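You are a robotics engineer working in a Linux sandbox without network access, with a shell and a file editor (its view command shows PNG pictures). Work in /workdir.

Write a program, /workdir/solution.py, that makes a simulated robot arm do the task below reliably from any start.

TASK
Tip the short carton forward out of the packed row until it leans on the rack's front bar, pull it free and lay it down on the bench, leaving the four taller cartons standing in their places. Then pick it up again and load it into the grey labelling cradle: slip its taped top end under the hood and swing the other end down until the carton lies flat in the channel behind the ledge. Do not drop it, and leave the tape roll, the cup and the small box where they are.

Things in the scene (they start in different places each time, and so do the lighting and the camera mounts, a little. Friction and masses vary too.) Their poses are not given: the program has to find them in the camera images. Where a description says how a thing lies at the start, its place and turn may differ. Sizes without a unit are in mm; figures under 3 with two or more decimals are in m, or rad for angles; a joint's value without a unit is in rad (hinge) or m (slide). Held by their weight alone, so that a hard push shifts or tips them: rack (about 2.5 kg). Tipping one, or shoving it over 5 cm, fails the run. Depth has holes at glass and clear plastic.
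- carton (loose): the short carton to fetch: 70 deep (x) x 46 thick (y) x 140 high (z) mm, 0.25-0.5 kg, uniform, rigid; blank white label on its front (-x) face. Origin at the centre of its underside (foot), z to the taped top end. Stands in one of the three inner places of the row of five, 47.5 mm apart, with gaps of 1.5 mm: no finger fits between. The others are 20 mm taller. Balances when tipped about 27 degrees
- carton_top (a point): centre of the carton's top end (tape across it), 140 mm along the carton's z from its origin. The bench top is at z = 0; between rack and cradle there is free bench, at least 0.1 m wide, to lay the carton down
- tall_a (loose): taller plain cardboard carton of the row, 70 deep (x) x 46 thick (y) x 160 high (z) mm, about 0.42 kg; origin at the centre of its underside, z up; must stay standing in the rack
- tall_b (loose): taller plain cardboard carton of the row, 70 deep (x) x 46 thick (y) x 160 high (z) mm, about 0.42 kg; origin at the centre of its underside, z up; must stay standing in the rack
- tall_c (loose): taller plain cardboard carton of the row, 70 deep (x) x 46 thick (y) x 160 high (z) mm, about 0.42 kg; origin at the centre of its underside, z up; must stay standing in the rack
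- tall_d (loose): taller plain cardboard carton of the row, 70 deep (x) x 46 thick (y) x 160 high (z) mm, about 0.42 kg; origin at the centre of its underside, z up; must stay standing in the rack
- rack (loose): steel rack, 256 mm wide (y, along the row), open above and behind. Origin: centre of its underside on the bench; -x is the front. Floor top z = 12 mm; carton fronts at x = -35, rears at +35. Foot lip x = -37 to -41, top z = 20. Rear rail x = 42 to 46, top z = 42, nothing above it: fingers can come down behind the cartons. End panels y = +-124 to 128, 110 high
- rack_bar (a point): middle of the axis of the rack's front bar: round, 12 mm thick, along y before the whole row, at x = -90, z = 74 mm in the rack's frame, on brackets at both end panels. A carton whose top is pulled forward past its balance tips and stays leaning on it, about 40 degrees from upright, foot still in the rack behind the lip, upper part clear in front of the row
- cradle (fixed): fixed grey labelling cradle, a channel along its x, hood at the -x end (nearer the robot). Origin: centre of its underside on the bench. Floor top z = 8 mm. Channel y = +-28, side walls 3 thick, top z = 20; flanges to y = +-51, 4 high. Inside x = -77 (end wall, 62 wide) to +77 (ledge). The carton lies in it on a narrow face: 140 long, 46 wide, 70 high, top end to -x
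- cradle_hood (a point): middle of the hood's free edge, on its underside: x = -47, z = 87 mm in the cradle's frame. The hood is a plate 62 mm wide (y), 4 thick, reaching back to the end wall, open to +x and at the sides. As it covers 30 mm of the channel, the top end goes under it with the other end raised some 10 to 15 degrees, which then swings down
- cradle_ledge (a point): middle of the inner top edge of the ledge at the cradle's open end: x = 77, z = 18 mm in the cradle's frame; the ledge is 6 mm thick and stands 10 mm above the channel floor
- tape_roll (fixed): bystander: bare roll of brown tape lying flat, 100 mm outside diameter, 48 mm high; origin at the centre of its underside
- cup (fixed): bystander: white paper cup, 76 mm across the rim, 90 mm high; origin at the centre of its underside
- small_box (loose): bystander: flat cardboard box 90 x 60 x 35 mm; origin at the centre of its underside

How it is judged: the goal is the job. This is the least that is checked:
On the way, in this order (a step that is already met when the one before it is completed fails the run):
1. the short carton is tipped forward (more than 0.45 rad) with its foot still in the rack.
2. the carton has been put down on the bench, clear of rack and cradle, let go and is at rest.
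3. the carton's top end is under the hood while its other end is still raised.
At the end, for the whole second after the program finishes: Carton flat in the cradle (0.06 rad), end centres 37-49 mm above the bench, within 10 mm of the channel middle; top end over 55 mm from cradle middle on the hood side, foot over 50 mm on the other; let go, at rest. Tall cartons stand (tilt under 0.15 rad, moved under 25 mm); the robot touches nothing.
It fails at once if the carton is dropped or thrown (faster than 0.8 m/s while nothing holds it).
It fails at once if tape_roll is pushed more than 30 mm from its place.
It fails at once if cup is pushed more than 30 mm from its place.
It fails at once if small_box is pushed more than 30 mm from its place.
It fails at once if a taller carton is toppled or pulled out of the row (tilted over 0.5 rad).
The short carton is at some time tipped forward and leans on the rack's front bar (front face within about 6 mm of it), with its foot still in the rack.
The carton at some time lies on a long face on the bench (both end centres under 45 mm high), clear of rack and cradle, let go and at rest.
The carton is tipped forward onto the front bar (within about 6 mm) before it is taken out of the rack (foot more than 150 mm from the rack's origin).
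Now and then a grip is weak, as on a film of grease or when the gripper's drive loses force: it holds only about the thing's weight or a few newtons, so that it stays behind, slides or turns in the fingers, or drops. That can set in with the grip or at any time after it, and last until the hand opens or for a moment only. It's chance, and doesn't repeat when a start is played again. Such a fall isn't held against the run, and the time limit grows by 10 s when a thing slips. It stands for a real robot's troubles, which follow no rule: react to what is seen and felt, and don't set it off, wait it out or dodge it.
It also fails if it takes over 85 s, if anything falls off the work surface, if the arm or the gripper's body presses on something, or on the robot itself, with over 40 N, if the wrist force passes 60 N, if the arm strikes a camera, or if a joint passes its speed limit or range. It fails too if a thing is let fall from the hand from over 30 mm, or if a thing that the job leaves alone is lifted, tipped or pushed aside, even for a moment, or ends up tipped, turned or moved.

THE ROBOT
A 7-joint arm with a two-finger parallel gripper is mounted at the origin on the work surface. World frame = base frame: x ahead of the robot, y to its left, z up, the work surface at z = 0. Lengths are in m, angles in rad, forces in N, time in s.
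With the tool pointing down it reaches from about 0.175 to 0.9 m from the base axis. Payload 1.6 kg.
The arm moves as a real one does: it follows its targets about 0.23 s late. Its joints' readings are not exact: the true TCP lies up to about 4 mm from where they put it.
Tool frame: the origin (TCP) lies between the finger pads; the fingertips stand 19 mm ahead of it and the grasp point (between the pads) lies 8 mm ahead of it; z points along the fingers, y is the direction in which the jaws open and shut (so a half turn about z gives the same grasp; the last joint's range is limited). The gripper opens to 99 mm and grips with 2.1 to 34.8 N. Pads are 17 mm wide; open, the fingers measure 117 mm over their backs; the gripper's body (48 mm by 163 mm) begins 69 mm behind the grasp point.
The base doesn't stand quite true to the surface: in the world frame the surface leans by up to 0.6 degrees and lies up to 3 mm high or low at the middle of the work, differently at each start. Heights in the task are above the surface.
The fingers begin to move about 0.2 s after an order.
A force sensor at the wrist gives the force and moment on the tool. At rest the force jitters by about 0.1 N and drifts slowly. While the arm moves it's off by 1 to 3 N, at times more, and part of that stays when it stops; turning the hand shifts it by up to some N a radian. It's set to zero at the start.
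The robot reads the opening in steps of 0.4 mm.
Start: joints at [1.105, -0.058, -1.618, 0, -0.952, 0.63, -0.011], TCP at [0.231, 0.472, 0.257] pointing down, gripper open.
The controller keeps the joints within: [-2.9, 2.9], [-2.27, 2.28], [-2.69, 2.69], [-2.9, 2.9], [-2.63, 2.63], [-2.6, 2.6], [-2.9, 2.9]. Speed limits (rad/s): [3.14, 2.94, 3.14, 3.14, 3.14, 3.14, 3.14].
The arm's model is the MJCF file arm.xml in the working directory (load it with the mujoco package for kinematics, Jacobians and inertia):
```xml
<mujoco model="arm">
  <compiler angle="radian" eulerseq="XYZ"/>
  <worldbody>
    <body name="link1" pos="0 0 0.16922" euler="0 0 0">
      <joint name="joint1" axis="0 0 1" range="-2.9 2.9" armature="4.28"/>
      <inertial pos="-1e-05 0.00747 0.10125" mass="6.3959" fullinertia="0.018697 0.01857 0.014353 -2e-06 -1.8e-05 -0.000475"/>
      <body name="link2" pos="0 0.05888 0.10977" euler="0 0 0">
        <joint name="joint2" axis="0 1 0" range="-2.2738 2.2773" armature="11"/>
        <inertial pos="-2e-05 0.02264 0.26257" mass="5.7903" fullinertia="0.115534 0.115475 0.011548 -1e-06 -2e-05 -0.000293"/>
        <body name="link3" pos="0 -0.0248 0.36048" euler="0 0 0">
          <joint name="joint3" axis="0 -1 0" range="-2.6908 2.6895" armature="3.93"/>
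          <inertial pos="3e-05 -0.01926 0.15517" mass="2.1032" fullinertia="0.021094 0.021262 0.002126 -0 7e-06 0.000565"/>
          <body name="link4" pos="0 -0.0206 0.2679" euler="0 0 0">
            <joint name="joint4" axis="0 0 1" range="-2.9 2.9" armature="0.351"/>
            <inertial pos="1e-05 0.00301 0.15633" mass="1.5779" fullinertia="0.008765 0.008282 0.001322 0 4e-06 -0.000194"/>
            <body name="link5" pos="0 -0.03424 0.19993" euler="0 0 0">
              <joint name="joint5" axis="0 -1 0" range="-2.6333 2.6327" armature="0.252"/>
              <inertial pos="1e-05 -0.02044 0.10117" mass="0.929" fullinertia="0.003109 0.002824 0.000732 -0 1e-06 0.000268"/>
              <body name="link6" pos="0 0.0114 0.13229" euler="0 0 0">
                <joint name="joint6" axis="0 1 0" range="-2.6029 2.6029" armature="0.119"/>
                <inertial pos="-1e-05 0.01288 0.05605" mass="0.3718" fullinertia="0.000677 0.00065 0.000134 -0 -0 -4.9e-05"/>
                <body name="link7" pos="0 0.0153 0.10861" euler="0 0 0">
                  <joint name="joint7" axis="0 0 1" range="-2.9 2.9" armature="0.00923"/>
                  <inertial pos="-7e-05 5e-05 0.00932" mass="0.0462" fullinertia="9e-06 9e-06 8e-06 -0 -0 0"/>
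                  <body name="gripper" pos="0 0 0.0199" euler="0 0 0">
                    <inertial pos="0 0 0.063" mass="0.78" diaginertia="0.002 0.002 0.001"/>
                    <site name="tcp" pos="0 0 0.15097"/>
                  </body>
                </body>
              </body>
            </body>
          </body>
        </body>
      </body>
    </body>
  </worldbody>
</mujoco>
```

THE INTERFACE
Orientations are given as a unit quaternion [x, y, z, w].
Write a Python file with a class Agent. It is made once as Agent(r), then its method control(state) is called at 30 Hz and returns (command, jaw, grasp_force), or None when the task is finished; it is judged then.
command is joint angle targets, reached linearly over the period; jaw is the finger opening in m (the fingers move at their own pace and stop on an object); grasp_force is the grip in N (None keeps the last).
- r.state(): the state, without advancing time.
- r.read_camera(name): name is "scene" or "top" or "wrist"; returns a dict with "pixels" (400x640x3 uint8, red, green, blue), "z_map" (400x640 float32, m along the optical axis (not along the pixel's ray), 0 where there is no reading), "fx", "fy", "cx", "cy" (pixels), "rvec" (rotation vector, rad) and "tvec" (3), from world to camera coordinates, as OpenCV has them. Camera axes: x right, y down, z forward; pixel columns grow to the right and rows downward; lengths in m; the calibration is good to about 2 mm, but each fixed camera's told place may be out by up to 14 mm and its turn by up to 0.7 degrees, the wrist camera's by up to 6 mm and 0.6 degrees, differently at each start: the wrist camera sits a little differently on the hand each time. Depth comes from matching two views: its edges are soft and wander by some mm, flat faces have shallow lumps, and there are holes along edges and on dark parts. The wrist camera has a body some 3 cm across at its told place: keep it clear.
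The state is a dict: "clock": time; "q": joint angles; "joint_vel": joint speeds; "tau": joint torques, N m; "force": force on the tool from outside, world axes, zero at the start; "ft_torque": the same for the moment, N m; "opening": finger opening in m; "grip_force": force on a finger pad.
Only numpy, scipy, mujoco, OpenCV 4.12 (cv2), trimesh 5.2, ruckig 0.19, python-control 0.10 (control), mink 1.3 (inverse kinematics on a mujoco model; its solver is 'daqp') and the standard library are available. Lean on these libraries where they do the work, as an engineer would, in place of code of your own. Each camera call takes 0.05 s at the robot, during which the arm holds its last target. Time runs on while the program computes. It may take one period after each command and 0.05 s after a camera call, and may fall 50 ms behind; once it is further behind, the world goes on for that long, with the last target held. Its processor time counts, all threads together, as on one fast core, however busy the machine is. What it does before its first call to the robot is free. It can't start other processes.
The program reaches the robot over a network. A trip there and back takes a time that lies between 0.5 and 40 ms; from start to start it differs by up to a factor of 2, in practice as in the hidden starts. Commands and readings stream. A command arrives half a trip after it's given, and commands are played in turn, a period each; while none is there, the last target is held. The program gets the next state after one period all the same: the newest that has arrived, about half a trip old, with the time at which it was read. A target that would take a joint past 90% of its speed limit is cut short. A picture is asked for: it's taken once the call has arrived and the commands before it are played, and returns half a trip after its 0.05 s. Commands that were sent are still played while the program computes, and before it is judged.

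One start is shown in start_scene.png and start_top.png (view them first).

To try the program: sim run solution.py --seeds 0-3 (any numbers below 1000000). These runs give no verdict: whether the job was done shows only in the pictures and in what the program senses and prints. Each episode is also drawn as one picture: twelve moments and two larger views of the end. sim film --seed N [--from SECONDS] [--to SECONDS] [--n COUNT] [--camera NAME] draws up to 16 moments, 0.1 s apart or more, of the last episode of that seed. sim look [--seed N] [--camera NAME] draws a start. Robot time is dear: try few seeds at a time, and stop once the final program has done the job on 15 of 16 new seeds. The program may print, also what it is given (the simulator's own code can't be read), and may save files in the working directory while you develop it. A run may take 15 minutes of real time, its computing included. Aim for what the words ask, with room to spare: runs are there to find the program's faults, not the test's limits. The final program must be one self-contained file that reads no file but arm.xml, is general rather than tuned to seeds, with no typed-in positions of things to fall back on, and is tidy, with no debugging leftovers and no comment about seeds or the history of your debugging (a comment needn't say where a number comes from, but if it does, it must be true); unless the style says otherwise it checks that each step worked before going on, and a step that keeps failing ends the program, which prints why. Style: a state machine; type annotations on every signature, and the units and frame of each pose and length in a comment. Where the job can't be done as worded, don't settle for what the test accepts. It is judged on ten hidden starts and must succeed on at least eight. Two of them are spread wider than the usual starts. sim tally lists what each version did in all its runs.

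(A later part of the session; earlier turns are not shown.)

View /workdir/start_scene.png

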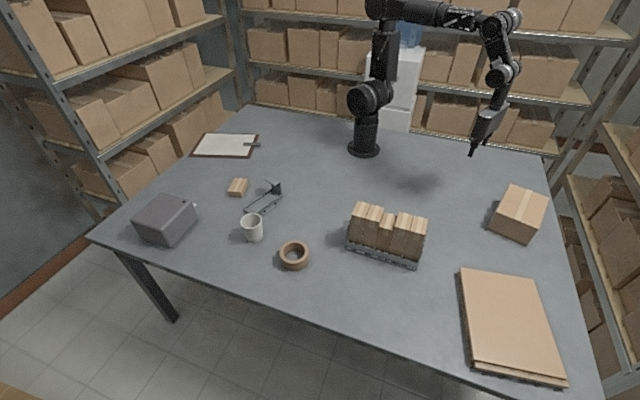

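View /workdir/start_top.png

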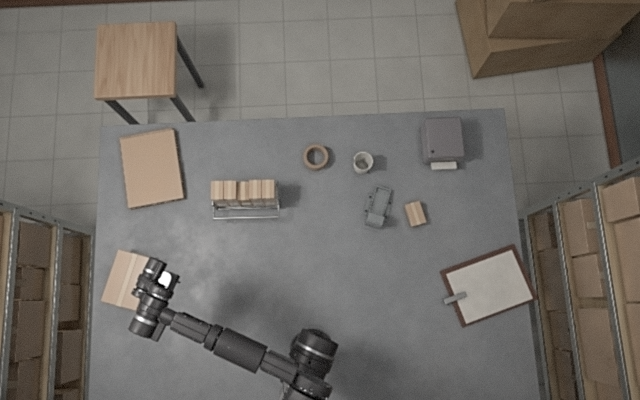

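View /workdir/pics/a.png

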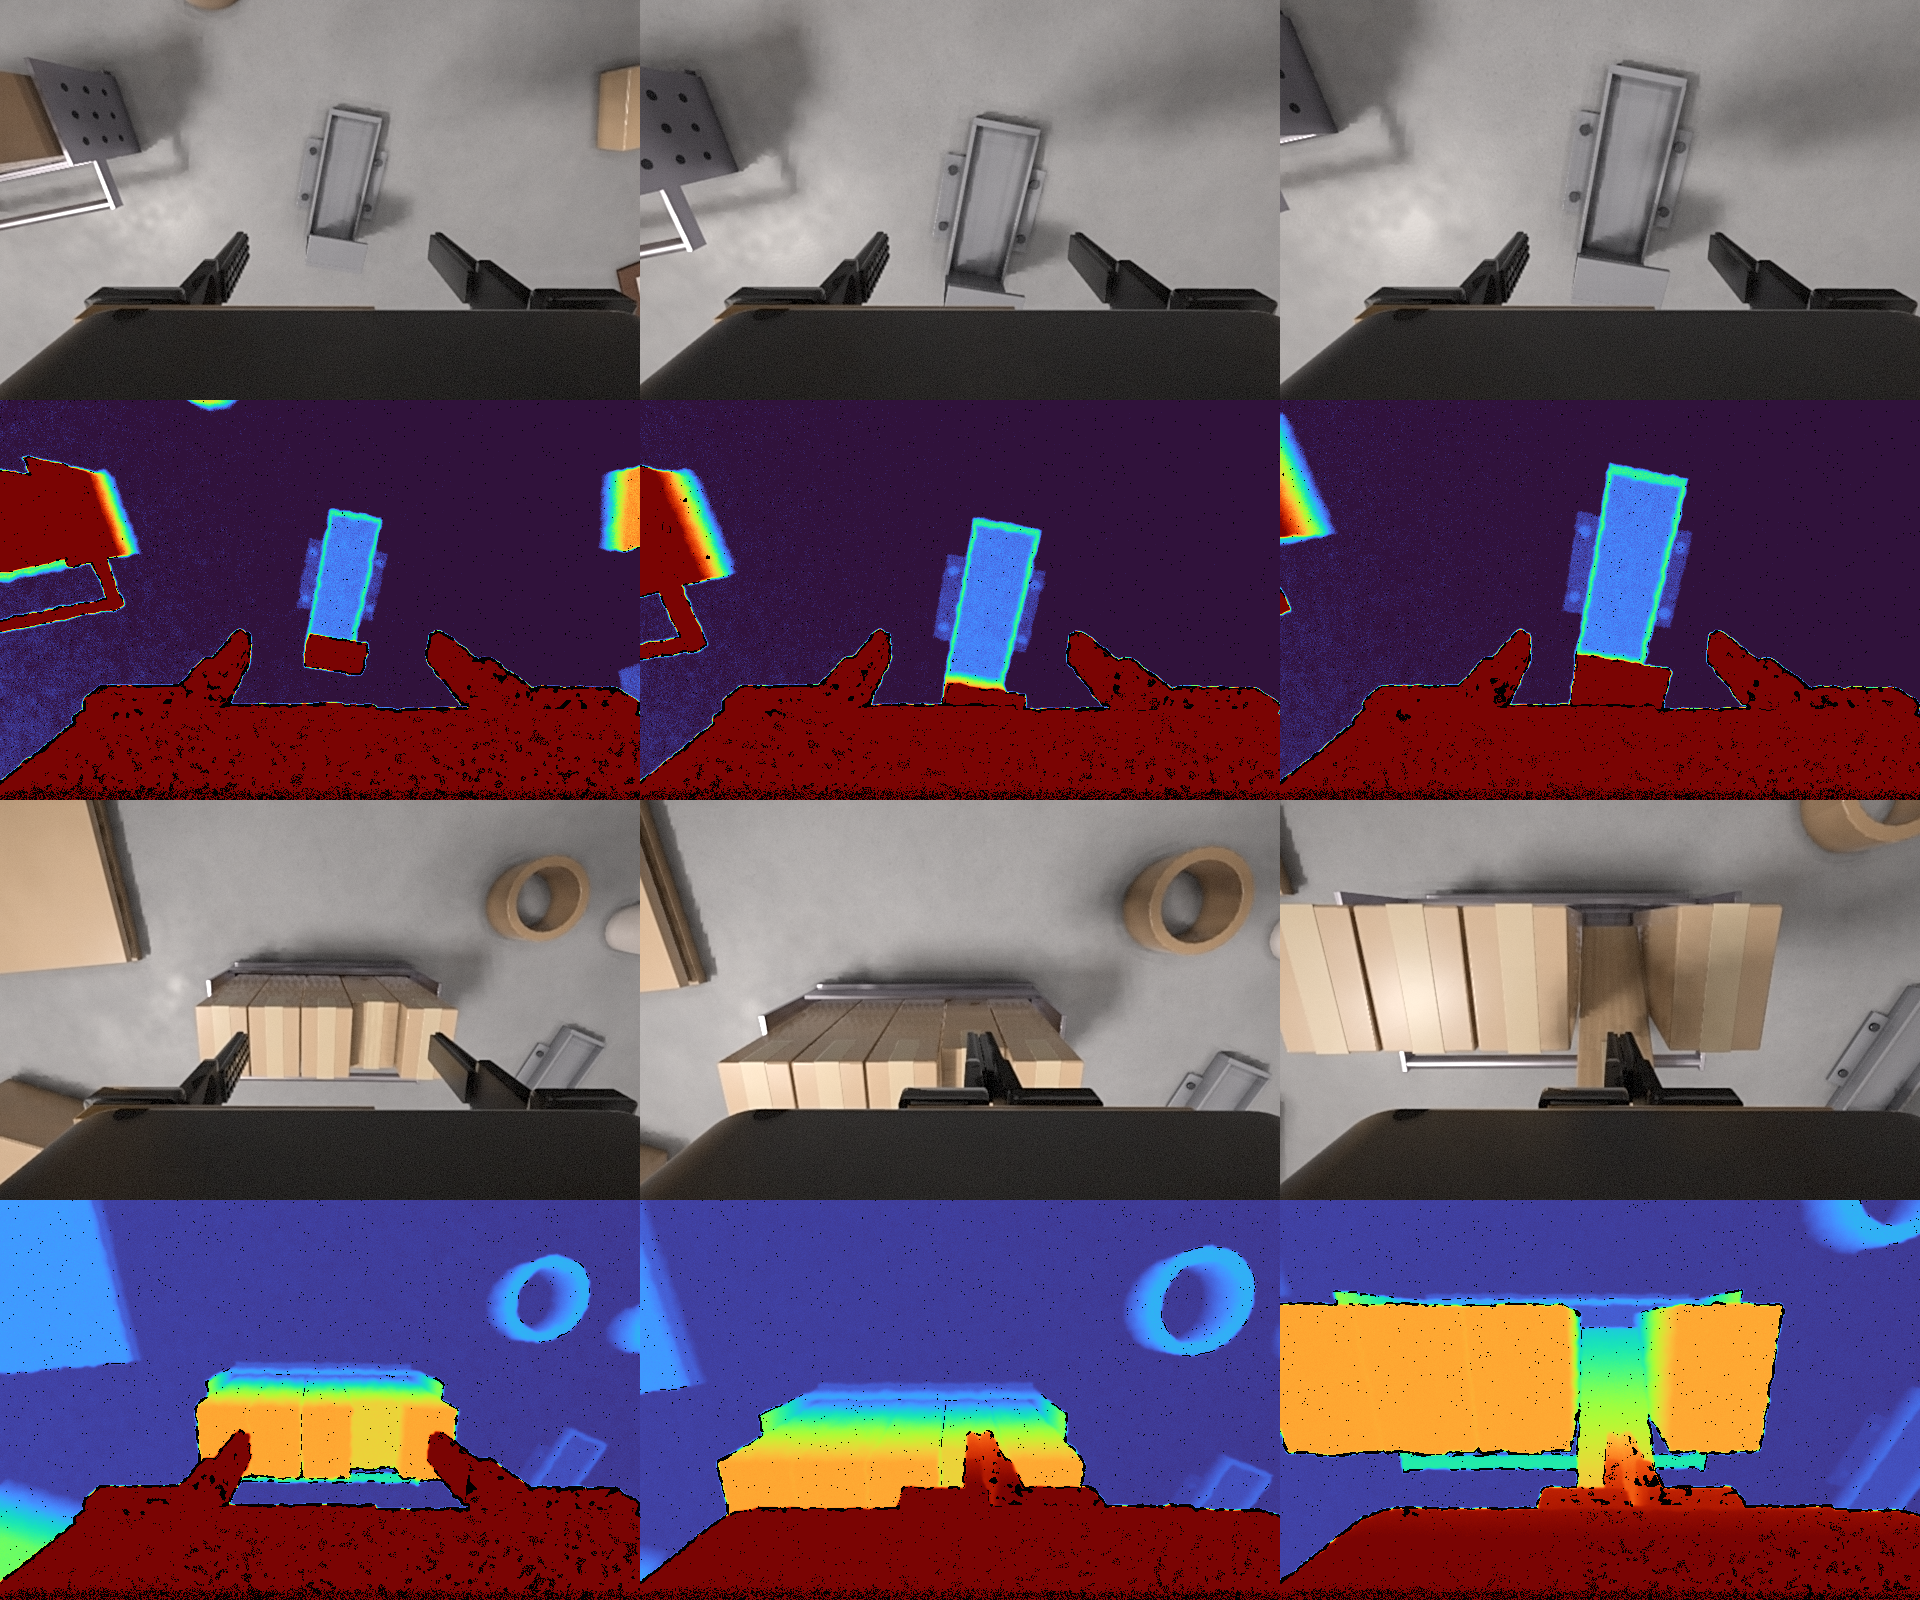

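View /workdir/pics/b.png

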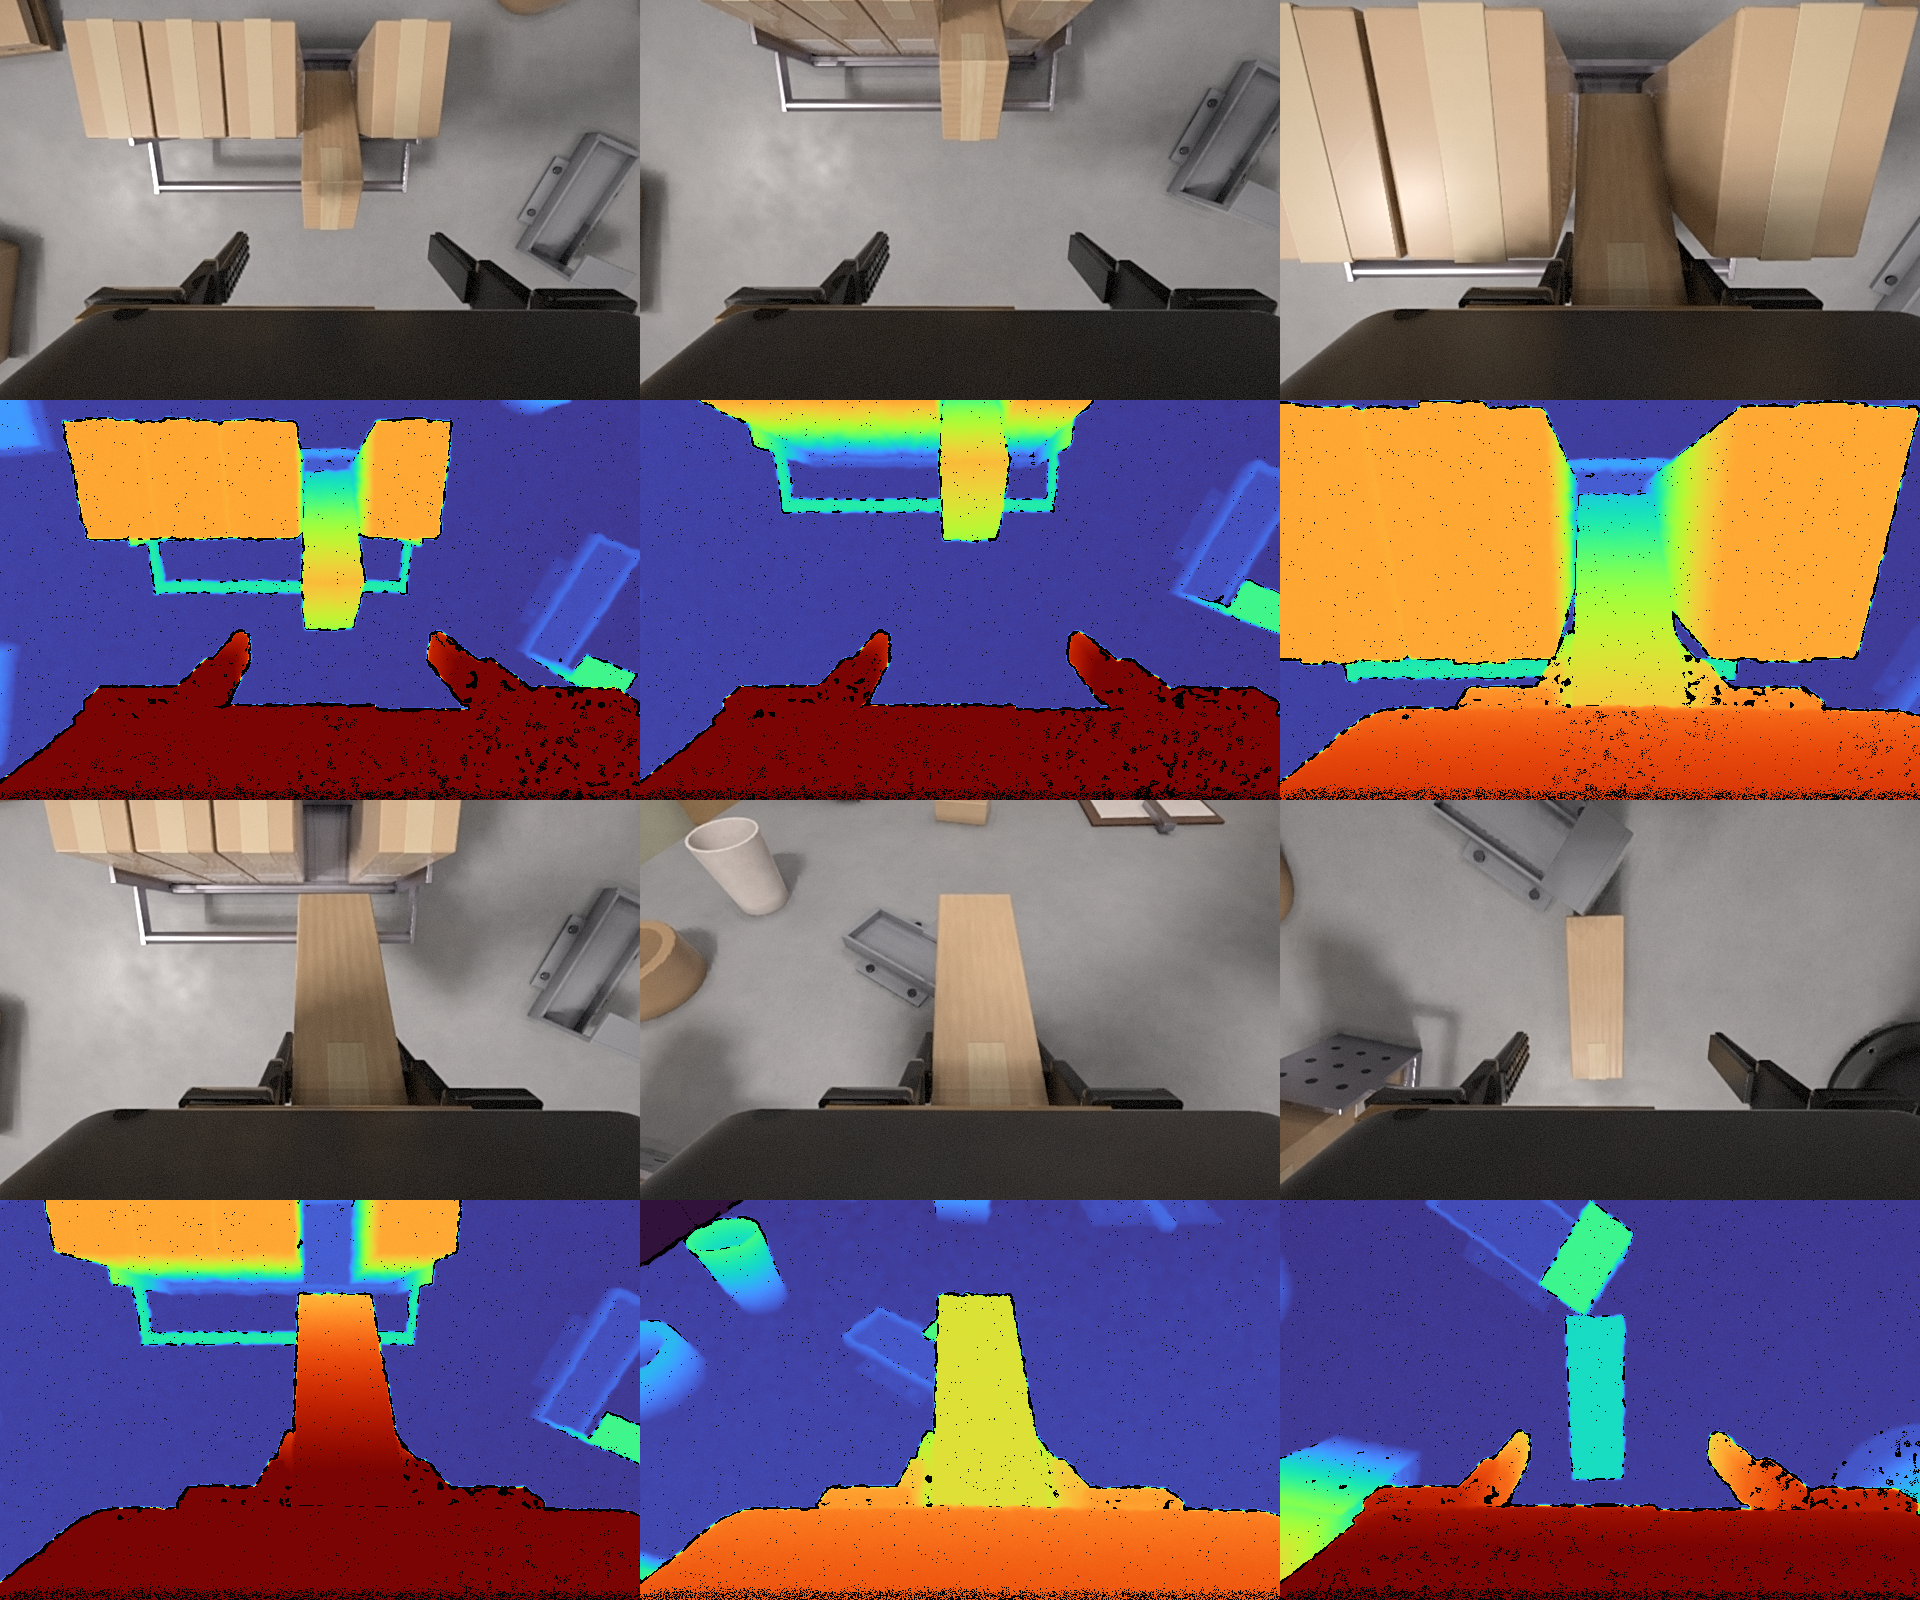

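```bash
cd /workdir; cat > solution.py <<'E'
"""Tip the short carton out of the rack, lay it on the bench and load it into the cradle.

The program is a state machine (see Step and Agent). Undisturbed, it runs
SURVEY, FIND_CRADLE, FIND_ROW, TIP, LOCATE, PULL, LAY, LOCATE, PICK, LOAD, LOCATE, DONE.
LOCATE looks at how the carton lies and so checks the step before it. A step that goes
wrong raises Setback, which leads to RECOVER; one that is needed too often ends the program.

Units: m, rad, s and N throughout. A Pose is a 4x4 matrix that takes its own frame to the
frame named in its comment. Frames:
  world   the robot's base, z up
  tool    at the TCP, z along the fingers, y along the jaws, the wrist camera on the -x side
  rack    centre of its underside, -x to the front bar, y along the row, z up
  slot    the rack frame, shifted along y to the short carton's place
  cradle  centre of its underside, -x to the hood, z up
  carton  at its CENTRE, x across the 70 mm, y across the 46 mm, z to the taped top end
  load    the carton frame with its axes renamed for one grasp: y along the jaws, x out of the
          long face that the wrist camera sees, -z to the end on the wrist camera's side
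"""
from __future__ import annotations

import itertools
from collections import Counter
from collections.abc import Callable, Generator, Sequence
from dataclasses import dataclass
from enum import Enum, auto
from typing import Any

import cv2
import mink
import mujoco
import numpy as np
import ruckig
from numpy.linalg import inv, norm
from scipy import ndimage
from scipy.interpolate import make_interp_spline
from scipy.optimize import least_squares
from scipy.spatial.transform import Rotation, Slerp

Array = np.ndarray
Pose = np.ndarray
Action = Generator[None, None, Any]  # yields once for each control period

PERIOD = 1 / 30  # s
MAX_TRIES = 5  # how often one step may be entered

# Arm and gripper.
POSTURE = np.array([0, -0.058, -1.618, 0, -0.952, 0.63, 0])  # rad, joints; fixes the redundancy
JAW_OPEN = 0.099  # m
JAW_PLAY = 0.028  # m, opening beyond the carton's width when taking it or letting it go
GRIP = 34.0  # N
FAST, STEADY, SLOW, CREEP = 0.35, 0.12, 0.05, 0.008  # m/s of the TCP
BUMP = 18.0  # N, change of wrist force that stops a move
TOUCH = 4.0  # N, change of wrist force that counts as a touch when creeping
# m, tool frame: x of the finger shanks' sides, y midway between them, z of their carriages'
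# tops. x and z were measured in wrist camera depth.
FINGER_MARK = np.array([-0.0125, 0.0, -0.0611])

# Things. A box is (x0, x1, y0, y1, z0, z1).
HALF = np.array([0.035, 0.023, 0.070])  # m, the carton's half sizes, carton frame
PITCH = 0.0475  # m, between places of the row, along the rack's y
RACK_FLOOR, SHORT_TOP, TALL_TOP = 0.012, 0.152, 0.172  # m, z in the rack frame
BAR = np.array([-0.090, 0.0, 0.074])  # m, axis of the front bar, slot frame
BAR_RADIUS = 0.006  # m
RACK_BOXES = np.array([  # m, rack frame: floor and lip, rail, bar, end panels, brackets
    [-0.041, 0.046, -0.128, 0.128, 0.0, 0.020],
    [0.042, 0.046, -0.128, 0.128, 0.0, 0.042],
    [-0.096, -0.084, -0.128, 0.128, 0.068, 0.080],
    [-0.046, 0.046, 0.124, 0.128, 0.0, 0.110],
    [-0.046, 0.046, -0.128, -0.124, 0.0, 0.110],
    [-0.098, -0.041, 0.124, 0.128, 0.062, 0.086],
    [-0.098, -0.041, -0.128, -0.124, 0.062, 0.086]])
CRADLE_FLOOR = 0.008  # m, z in the cradle frame
HOOD_EDGE = -0.047  # m, x in the cradle frame
HOOD_MIDDLE = np.array([-0.064, 0.0, 0.091])  # m, on the hood's upper face, cradle frame
CRADLE_BOXES = np.array([  # m, cradle frame: floor, side walls, ledge, end wall, hood
    [-0.081, 0.083, -0.031, 0.031, 0.0, 0.008],
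    [-0.081, 0.083, 0.028, 0.031, 0.0, 0.020],
    [-0.081, 0.083, -0.031, -0.028, 0.0, 0.020],
    [0.077, 0.083, -0.031, 0.031, 0.0, 0.018],
    [-0.081, -0.077, -0.031, 0.031, 0.0, 0.091],
    [-0.081, -0.047, -0.031, 0.031, 0.087, 0.091]])
LOAD_TILT = np.radians(12.5)  # rad, the foot's rise while the top end goes under the hood
# m, x in the cradle frame of the carton's foremost edge: before the hood, and fully under it.
NOSE_OUT, NOSE_IN = -0.035, -0.072


class Step(Enum):
    SURVEY = auto()
    FIND_CRADLE = auto()
    FIND_ROW = auto()
    TIP = auto()
    LOCATE = auto()
    PULL = auto()
    LAY = auto()
    PICK = auto()
    LOAD = auto()
    RECOVER = auto()
    DONE = auto()


class Setback(Exception):
    """A step went wrong in a way that another try may mend."""


class GiveUp(Exception):
    """The job can't be finished."""


# ---------------------------------------------------------------- geometry

def pose(x: float = 0, y: float = 0, z: float = 0, yaw: float = 0, pitch: float = 0,
         roll: float = 0) -> Pose:
    """A shift (m) and turns (rad) about z, then the new y, then the new x, in the parent frame."""
    return frame(Rotation.from_euler("ZYX", [yaw, pitch, roll]).as_matrix(), np.array([x, y, z]))


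def frame(axes: Array, origin: Array) -> Pose:
    """The pose with these axes (columns) and this origin (m), both in the parent frame."""
    result = np.eye(4)
    result[:3, :3], result[:3, 3] = axes, origin
    return result


def apply(transform: Pose, points: Array) -> Array:
    """Points (m) taken from a pose's own frame to its parent frame."""
    return points @ transform[:3, :3].T + transform[:3, 3]


def gap(a: Pose, b: Pose) -> tuple[float, float]:
    """Distance (m) and angle (rad) between two poses in the same frame."""
    return norm(a[:3, 3] - b[:3, 3]), Rotation.from_matrix(a[:3, :3].T @ b[:3, :3]).magnitude()


def between(a: Pose, b: Pose, count: int) -> list[Pose]:
    """Evenly spaced poses after a, up to and including b, all in the same frame."""
    shares = np.linspace(0, 1, count + 1)[1:]
    turns = Slerp([0, 1], Rotation.from_matrix([a[:3, :3], b[:3, :3]]))(shares).as_matrix()
    return [frame(turn, a[:3, 3] + s * (b[:3, 3] - a[:3, 3])) for s, turn in zip(shares, turns)]


def heading(transform: Pose) -> float:
    """Turn (rad) about the parent frame's z of a pose whose y axis is about level."""
    return np.arctan2(-transform[0, 1], transform[1, 1])


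def bearing(point: Array) -> float:
    """Direction (rad) from the robot's base to a point (m, world)."""
    return np.arctan2(point[1], point[0])


def box_of(half: Array) -> Array:
    """The box with these half sizes (m) about the origin, as a list of one."""
    return np.column_stack([-half, half]).reshape(1, 6)


def corners(half: Array) -> Array:
    """The eight corners (m) of the box with these half sizes (m) about the origin."""
    return np.array(list(itertools.product((-1, 1), repeat=3))) * half


def lattice(boxes: Array, step: float) -> Array:
    """Points (m, the boxes' frame) that fill the boxes, at most step (m) apart."""
    grids = [np.meshgrid(*[np.linspace(lo, hi, int(np.ceil((hi - lo) / step)) + 1)
                           for lo, hi in box.reshape(3, 2)]) for box in boxes]
    return np.vstack([np.stack(grid, -1).reshape(-1, 3) for grid in grids])


def distance(points: Array, boxes: Array) -> Array:
    """Signed distance (m) of points (m, the boxes' frame) from the nearest box."""
    over = np.maximum(boxes[:, ::2] - points[:, None], points[:, None] - boxes[:, 1::2])
    return (norm(np.maximum(over, 0), axis=2) + np.minimum(over.max(2), 0)).min(1)


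def row_boxes(places: Sequence[int], top: float) -> Array:
    """Boxes (m, rack frame) of cartons up to z = top (m) in these places of the row (-2 to 2)."""
    return np.array([[-HALF[0], HALF[0], i * PITCH - HALF[1], i * PITCH + HALF[1], 0, top]
                     for i in places])


def hand_points(opening: float) -> Array:
    """Points (m, tool frame) that fill fingers, body, camera and wrist at an opening (m)."""
    inner, outer = opening / 2, opening / 2 + 0.01
    return lattice(np.array([[-0.01, 0.01, inner, outer, -0.055, 0.019],
                             [-0.01, 0.01, -outer, -inner, -0.055, 0.019],
                             [-0.024, 0.024, -0.082, 0.082, -0.11, -0.055],
                             [-0.087, -0.057, -0.005, 0.025, -0.146, -0.116],
                             [-0.04, 0.04, -0.04, 0.04, -0.28, -0.16]]), 0.031)


DOWN = pose(pitch=np.pi)  # the tool pointing down, the wrist camera on the parent frame's +x side
LYING = pose(pitch=-np.pi / 2)  # carton or load with its x up and its z to the parent frame's -x


def in_channel(nose: float, low: float, tilt: float) -> Pose:
    """Load pose (cradle frame): foremost edge at x = nose (m), lowest at z = low (m), tilt in rad."""
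    return (pose(nose + 2 * HALF[0] * np.sin(tilt), 0, low, pitch=-tilt)
            @ pose(HALF[2], 0, HALF[0]) @ LYING)


# ---------------------------------------------------------------- perception

class Shot:
    """One camera picture with a point (m) for each pixel, in the frame that camera is given in."""

    def __init__(self, raw: dict[str, Any], camera: Pose) -> None:
        self.camera = camera
        self.rgb = raw["pixels"]
        self.focal = np.array([raw["fx"], raw["fy"]])  # pixels
        self.centre = np.array([raw["cx"], raw["cy"]])  # pixels
        self.depth = cv2.medianBlur(raw["z_map"], 3)  # m, along the optical axis
        jump = cv2.morphologyEx(self.depth, cv2.MORPH_GRADIENT, np.ones((3, 3), np.uint8))
        self.solid = (self.depth > 0) & (jump < 0.003 + 0.025 * self.depth)  # not on an edge
        rows, cols = np.indices(self.depth.shape)
        self.points = apply(camera, np.stack([(cols - raw["cx"]) / raw["fx"] * self.depth,
                                              (rows - raw["cy"]) / raw["fy"] * self.depth,
                                              self.depth], -1))

    def probe(self, points: Array) -> tuple[Array, Array]:
        """How far (m) behind each point (m, the shot's frame) the camera sees, and what colour.

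        The distance is NaN where there is no reading.
        """
        local = apply(inv(self.camera), points)
        pixels = np.rint(local[:, :2] / local[:, 2:] * self.focal + self.centre).astype(int)
        inside = np.clip(pixels, 0, np.array(self.depth.shape[::-1]) - 1)
        depth = self.depth[inside[:, 1], inside[:, 0]]
        known = (pixels == inside).all(1) & (depth > 0) & (local[:, 2] > 0)
        return np.where(known, depth - local[:, 2], np.nan), self.rgb[inside[:, 1], inside[:, 0]]

    def seen_through(self, points: Array) -> float:
        """The share of these points (m, the shot's frame) that the picture shows to be empty."""
        return np.mean(self.probe(points)[0] > 0.008)


def told_pose(raw: dict[str, Any]) -> Pose:
    """The pose (world) that a camera reports for itself."""
    return inv(frame(cv2.Rodrigues(raw["rvec"])[0], raw["tvec"]))


def thin(points: Array, count: int) -> Array:
    """At most count of the points, evenly picked."""
    return points[np.linspace(0, len(points) - 1, min(count, len(points))).astype(int)]


def blobs(mask: Array, least: int) -> list[Array]:
    """Masks of the connected parts of a mask that have at least this many pixels."""
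    count, labels, stats, _ = cv2.connectedComponentsWithStats(mask.astype(np.uint8))
    return [labels == i for i in range(1, count) if stats[i, cv2.CC_STAT_AREA] >= least]


def densest(values: Array) -> float:
    """The value (m) around which most of these values (m) crowd."""
    if len(values) < 15:
        raise Setback("the wrist camera doesn't show the fingers")
    sample = thin(values, 200)
    peak = sample[(abs(sample[:, None] - sample) < 0.0008).sum(1).argmax()]
    for _ in range(8):
        peak = np.average(values, weights=np.exp(-0.5 * ((values - peak) / 0.0008) ** 2))
    return peak


def finger_mark(shot: Shot) -> Array:
    """Where (m, tool frame) a wrist shot (tool frame) of the open hand shows FINGER_MARK."""
    x, y, z = shot.points[(shot.depth > 0) & (shot.depth < 0.2)].T
    marks = []
    for side in (-1, 1):
        inner = densest(side * y[(z > -0.055) & (z < -0.033) & (side * y > 0.04)])
        out = side * y - inner
        top = densest(z[(out > 0.003) & (out < 0.02) & (z > -0.07) & (z < -0.052)])
        flank = densest(x[(out > 0.0015) & (out < 0.008) & (z > top + 0.013) & (z < top + 0.031)])
        marks.append([flank, side * inner, top])
    return np.mean(marks, 0)


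def find_bench(shot: Shot, noise: float) -> Pose:
    """Pose (world) of a frame on the bench under the base, from a shot with this noise (m)."""
    points = shot.points[::4, ::4][shot.solid[::4, ::4]]
    points = points[(abs(points[:, 2]) < 0.05) & (points[:, 0] > 0.1)
                    & (norm(points[:, :2], axis=1) < 0.9)]
    if len(points) < 200:
        raise Setback("the bench isn't in view")
    design = np.column_stack([points[:, :2], np.ones(len(points))])
    plane = np.array([0, 0, np.percentile(points[:, 2], 35)])
    for band in (0.01 + noise, 0.004 + noise, noise, noise):
        near = abs(design @ plane - points[:, 2]) < band
        plane = np.linalg.lstsq(design[near], points[near, 2], rcond=None)[0]
    return pose(z=plane[2], pitch=-plane[0], roll=plane[1])


def fit(points: Array, boxes: Array, guess: Pose, free: Sequence[str]) -> tuple[Pose, float]:
    """Pose (world) of boxes (m) fitted to points (m, world), and the share of points on them.

    free names the arguments of pose() in which the result may differ from the guess (world).
    """
    local = apply(inv(guess), thin(points, 1500))

    def misfit(change: Array) -> Array:
        return distance(apply(inv(pose(**dict(zip(free, change)))), local), boxes)

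    best = np.zeros(len(free))
    for scale in (0.004, 0.001):
        best = least_squares(misfit, best, loss="cauchy", f_scale=scale, max_nfev=12).x
    return guess @ pose(**dict(zip(free, best))), np.mean(abs(misfit(best)) < 0.003)


def main_face(points: Array) -> tuple[Array, Array]:
    """Those of the points (m) that lie on their largest plane (a line in 2D), and its normal."""
    sample = thin(points, 400)
    picks = sample[np.random.default_rng(0).integers(len(sample), size=(60, points.shape[1]))]
    normals = np.linalg.svd(picks - picks[:, :1])[2][:, -1]
    votes = (abs(np.einsum("kni,ki->kn", sample - picks[:, :1], normals)) < 0.0015).sum(1)
    normal, origin = normals[votes.argmax()], picks[votes.argmax(), 0]
    for _ in range(2):
        face = points[abs((points - origin) @ normal) < 0.002]
        origin, normal = face.mean(0), np.linalg.eigh(np.cov(face.T))[1][:, 0]
    return face, normal


def rough_row(points: Array, solid: Array) -> Pose:
    """Rough pose (world) of the rack from the top camera's levelled points (m, world)."""
    for blob in blobs(solid & (points[..., 2] > 0.13) & (points[..., 2] < 0.2), 300):
        top = points[blob][:, :2]
        spread, axes = np.linalg.eigh(np.cov(top.T))
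        depth, length = np.sqrt(12 * spread)
        if abs(depth - 2 * HALF[0]) < 0.025 and abs(length - 5 * PITCH) < 0.04:
            rearward = axes[:, 0] * np.sign(axes[:, 0] @ top.mean(0))
            return pose(*top.mean(0), yaw=bearing(rearward))
    raise Setback("the top camera doesn't show the row of cartons")


def rough_hoods(points: Array, valid: Array, rack: Pose) -> list[Array]:
    """Places (m, world) like the hood, likeliest first, in the top camera's points (m, world)."""
    in_rack = apply(inv(rack), points)
    off_rack = (abs(in_rack[..., 0] + 0.02) > 0.1) | (abs(in_rack[..., 1]) > 0.145)
    level = abs(points[..., 2] - HOOD_MIDDLE[2]) < 0.03
    found = []
    for blob in blobs(valid & off_rack & level & (norm(points[..., :2], axis=2) < 0.85), 30):
        patch = points[blob]
        size = np.sqrt(12 * np.linalg.eigvalsh(np.cov(patch[:, :2].T)))
        error = norm(size - [0.034, 0.062]) + abs(np.median(patch[:, 2]) - HOOD_MIDDLE[2])
        if error < 0.05 and norm(patch.mean(0)[:2]) > 0.2:
            found.append((error, patch.mean(0)))
    if not found:
        raise Setback("the top camera doesn't show the cradle's hood")
    return [place for _, place in sorted(found, key=lambda item: item[0])]


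def see_cradle(shot: Shot, hood: Array) -> Pose | None:
    """Pose (world) of the cradle whose hood is near this place (m, world), if there is one."""
    bench = find_bench(shot, 0.002)
    points = apply(inv(bench), shot.points[shot.solid])
    reach = norm(points[:, :2] - hood[:2], axis=1)
    plate = points[(reach < 0.08) & (abs(points[:, 2] - HOOD_MIDDLE[2]) < 0.004)]
    if len(plate) < 200:
        return None
    points = points[(reach < 0.2) & (points[:, 2] > 0.006) & (points[:, 2] < 0.1)]
    sample, middle = thin(points, 600), np.median(plate[:, :2], axis=0)
    guess = max((pose(*middle, yaw=bearing(hood) + turn) @ pose(-HOOD_MIDDLE[0])
                 for turn in np.arange(-1.3, 1.3, 0.05)),
                key=lambda g: np.sum(distance(apply(inv(g), sample), CRADLE_BOXES) < 0.003))
    points = points[(abs(apply(inv(guess), points)[:, :2]) < [0.1, 0.045]).all(1)]
    if np.sum(points[:, 2] < 0.025) < 1000:
        return None
    raised = apply(bench, points[points[:, 2] > CRADLE_FLOOR + 0.004])
    cradle, share = fit(raised, CRADLE_BOXES, bench @ guess, ("x", "y", "yaw"))
    return cradle if share > 0.75 else None


def see_row(shot: Shot, rough: Pose) -> tuple[Pose, int]:
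    """Pose (world) of the rack near this rough one (world), and the short carton's place."""
    rack = find_bench(shot, 0.002) @ rough
    points = shot.points[shot.solid]
    near = distance(apply(inv(rack), points), np.array([[-0.08, 0.08, -0.17, 0.17, 0.115, 0.19]]))
    points = points[near < 0]
    if len(points) < 3000:
        raise Setback("the wrist camera doesn't show the row")
    rack, _ = fit(points, row_boxes(range(-2, 3), TALL_TOP), rack, ("x", "y", "yaw"))
    x, y, z = apply(inv(rack), points).T
    low = y[(abs(x) < 0.025) & (abs(z - SHORT_TOP) < 0.005)]
    if len(low) < 200:
        raise Setback("no short carton in the row")
    place = int(np.rint(np.median(low) / PITCH))
    boxes = row_boxes(range(-2, 3), TALL_TOP)
    boxes[place + 2, 5] = SHORT_TOP
    rack, share = fit(points, boxes, rack, ("x", "y", "z", "yaw"))
    if share < 0.75:
        raise Setback("the row doesn't look as described")
    return rack, place


def carton_guesses(points: Array, eye: Array) -> list[Pose]:
    """Carton poses (world) that put a face on the main plane of points, seen from eye (m, world)."""
    face, normal = main_face(points)
    origin = face.mean(0)
    normal = normal * np.sign(normal @ (eye - origin))
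    basis = np.linalg.svd(normal[None])[2][1:]
    outline = cv2.boxPoints(cv2.minAreaRect(((face - origin) @ basis.T).astype(np.float32)))
    outline = origin + outline @ basis
    short, long = sorted([outline[1] - outline[0], outline[2] - outline[1]], key=norm)
    guesses = []
    for out, along, across in ((0, 2, 1), (1, 2, 0), (2, 0, 1)):
        hidden = 2 * HALF[along] - norm(long)  # m of the face's length that isn't seen
        if abs(2 * HALF[across] - norm(short)) > 0.012 or not -0.012 < hidden < 0.8 * HALF[along]:
            continue
        axes = np.zeros((3, 3))
        axes[:, out], axes[:, along] = normal, long / norm(long)
        axes[:, across] = np.cross(axes[:, (across + 1) % 3], axes[:, (across + 2) % 3])
        middle = outline.mean(0) - normal * HALF[out]
        guesses += [frame(axes, middle + axes[:, along] * hidden * s) for s in (0, -0.5, 0.5)]
    return guesses


def see_carton(shot: Shot, loose: Array) -> Pose | None:
    """Pose (world) of the carton among the loose pixels, if it's there; z is to either end."""
    inside = lattice(box_of(HALF - 0.003), 0.01)
    best, best_score = None, 0.7
    for blob in blobs(loose, 500):
        points = thin(shot.points[blob], 3000)
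        guesses = [g for g in carton_guesses(points, shot.camera[:3, 3])
                   if -0.012 < apply(g, corners(HALF))[:, 2].min() < 0.1]
        if guesses:
            guess = min(guesses, key=lambda g: shot.seen_through(apply(g, inside)))
            carton, share = fit(points, box_of(HALF), guess, ("x", "y", "z"))
            if gap(carton, guess)[0] < 0.004:
                carton = guess
            score = share - 4 * shot.seen_through(apply(carton, inside))
            if score > best_score:
                best, best_score = carton, score
    return best


def tape_vote(shot: Shot, carton: Pose) -> float:
    """Positive if the tape shows at the +z end of this carton pose (world), negative at -z.

    The tape is a stripe, yellower than the board beside it, that runs over the top end and a
    short way down both narrow faces.
    """
    def redness(patch: Array) -> float:
        behind, colours = shot.probe(apply(carton, patch))
        seen = abs(behind) < 0.004
        if seen.mean() < 0.6:
            return np.nan
        red, green, blue = colours[seen].mean(0)
        return (red - green) / (red - blue) if red - blue > 0.12 * red else np.nan

    stripes = [(np.array([0, 0, 1]), [-0.028, 0.028, -0.003, 0.003, HALF[2], HALF[2]])]
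    stripes += [(np.array([s, 0, 0]), [s * HALF[0], s * HALF[0], -0.003, 0.003, 0.052, 0.066])
                for s in (-1, 1)]  # outward normal and box (m), carton frame
    eye = apply(inv(carton), shot.camera[:3, 3])
    beside = np.array([0, 0.016, 0])  # m, carton frame
    vote = 0.0
    for end, (normal, box) in itertools.product((-1, 1), stripes):
        patch = lattice(np.array([box]), 0.001) * [1, 1, end]
        sight = eye - patch.mean(0)
        if sight @ (normal * [1, 1, end]) > 0.3 * norm(sight):
            board = (redness(patch + beside) + redness(patch - beside)) / 2
            vote += end * np.nan_to_num(board - redness(patch))
    return vote


def see_load(shot: Shot, half: Array) -> Pose | None:
    """Pose (tool frame) of the load with these half sizes (m), from a wrist shot (tool frame).

    The jaws leave it free only in the tool's x-z plane, where one face and its far edge fix it.
    """
    x, y, z = np.moveaxis(shot.points, -1, 0)
    reach = np.hypot(x, z)
    strip = shot.solid & (abs(y) < 0.014) & (reach < 0.16) & ((z > -0.05) | (x < -0.03))
    parts = [blob for blob in blobs(strip, 600) if reach[blob].min() < 0.05]
    if not parts:
        return None
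    face, normal = main_face(shot.points[min(parts, key=lambda b: reach[b].min())][:, ::2])
    normal = normal * np.sign(normal @ (shot.camera[:3:2, 3] - face[0]))
    along = np.array([normal[1], -normal[0]])  # towards the far edge
    edge = np.percentile(face @ along, 99.7) + 0.001  # m; the edge's own pixels aren't solid
    corner = normal * np.mean(face @ normal) + along * edge
    long_face = edge > 0.048
    x_axis, z_axis = (normal, -along) if long_face else (along, normal)
    centre = corner - x_axis * half[0] + z_axis * (half[2] if long_face else -half[2])
    x_axis, z_axis, centre = (np.insert(v, 1, 0) for v in (x_axis, z_axis, centre))
    return frame(np.column_stack([x_axis, np.cross(z_axis, x_axis), z_axis]), centre)


class HeightMap:
    """Heights (m) above the bench of all things but the short carton, on a grid in the world."""

    CELL = 0.005  # m
    SPAN = 1.1  # m, from the base to the grid's edges

    def __init__(self) -> None:
        axis = np.arange(-self.SPAN, self.SPAN, self.CELL)
        self.heights = np.where(np.hypot(*np.meshgrid(axis, axis)) < 0.11, 0.2, 0.0)  # the base
        self.bench = np.zeros(self.heights.shape, bool)  # where bare bench was seen

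    def cells(self, points: Array) -> tuple[Array, Array]:
        """Grid indices of points (m, world)."""
        index = np.rint((points[..., :2] + self.SPAN) / self.CELL).astype(int)
        index = index.clip(0, len(self.heights) - 1)
        return index[..., 0], index[..., 1]

    def add(self, points: Array, noise: float) -> None:
        """Enter points (m, world, z from the bench); within noise (m) of it they are the bench."""
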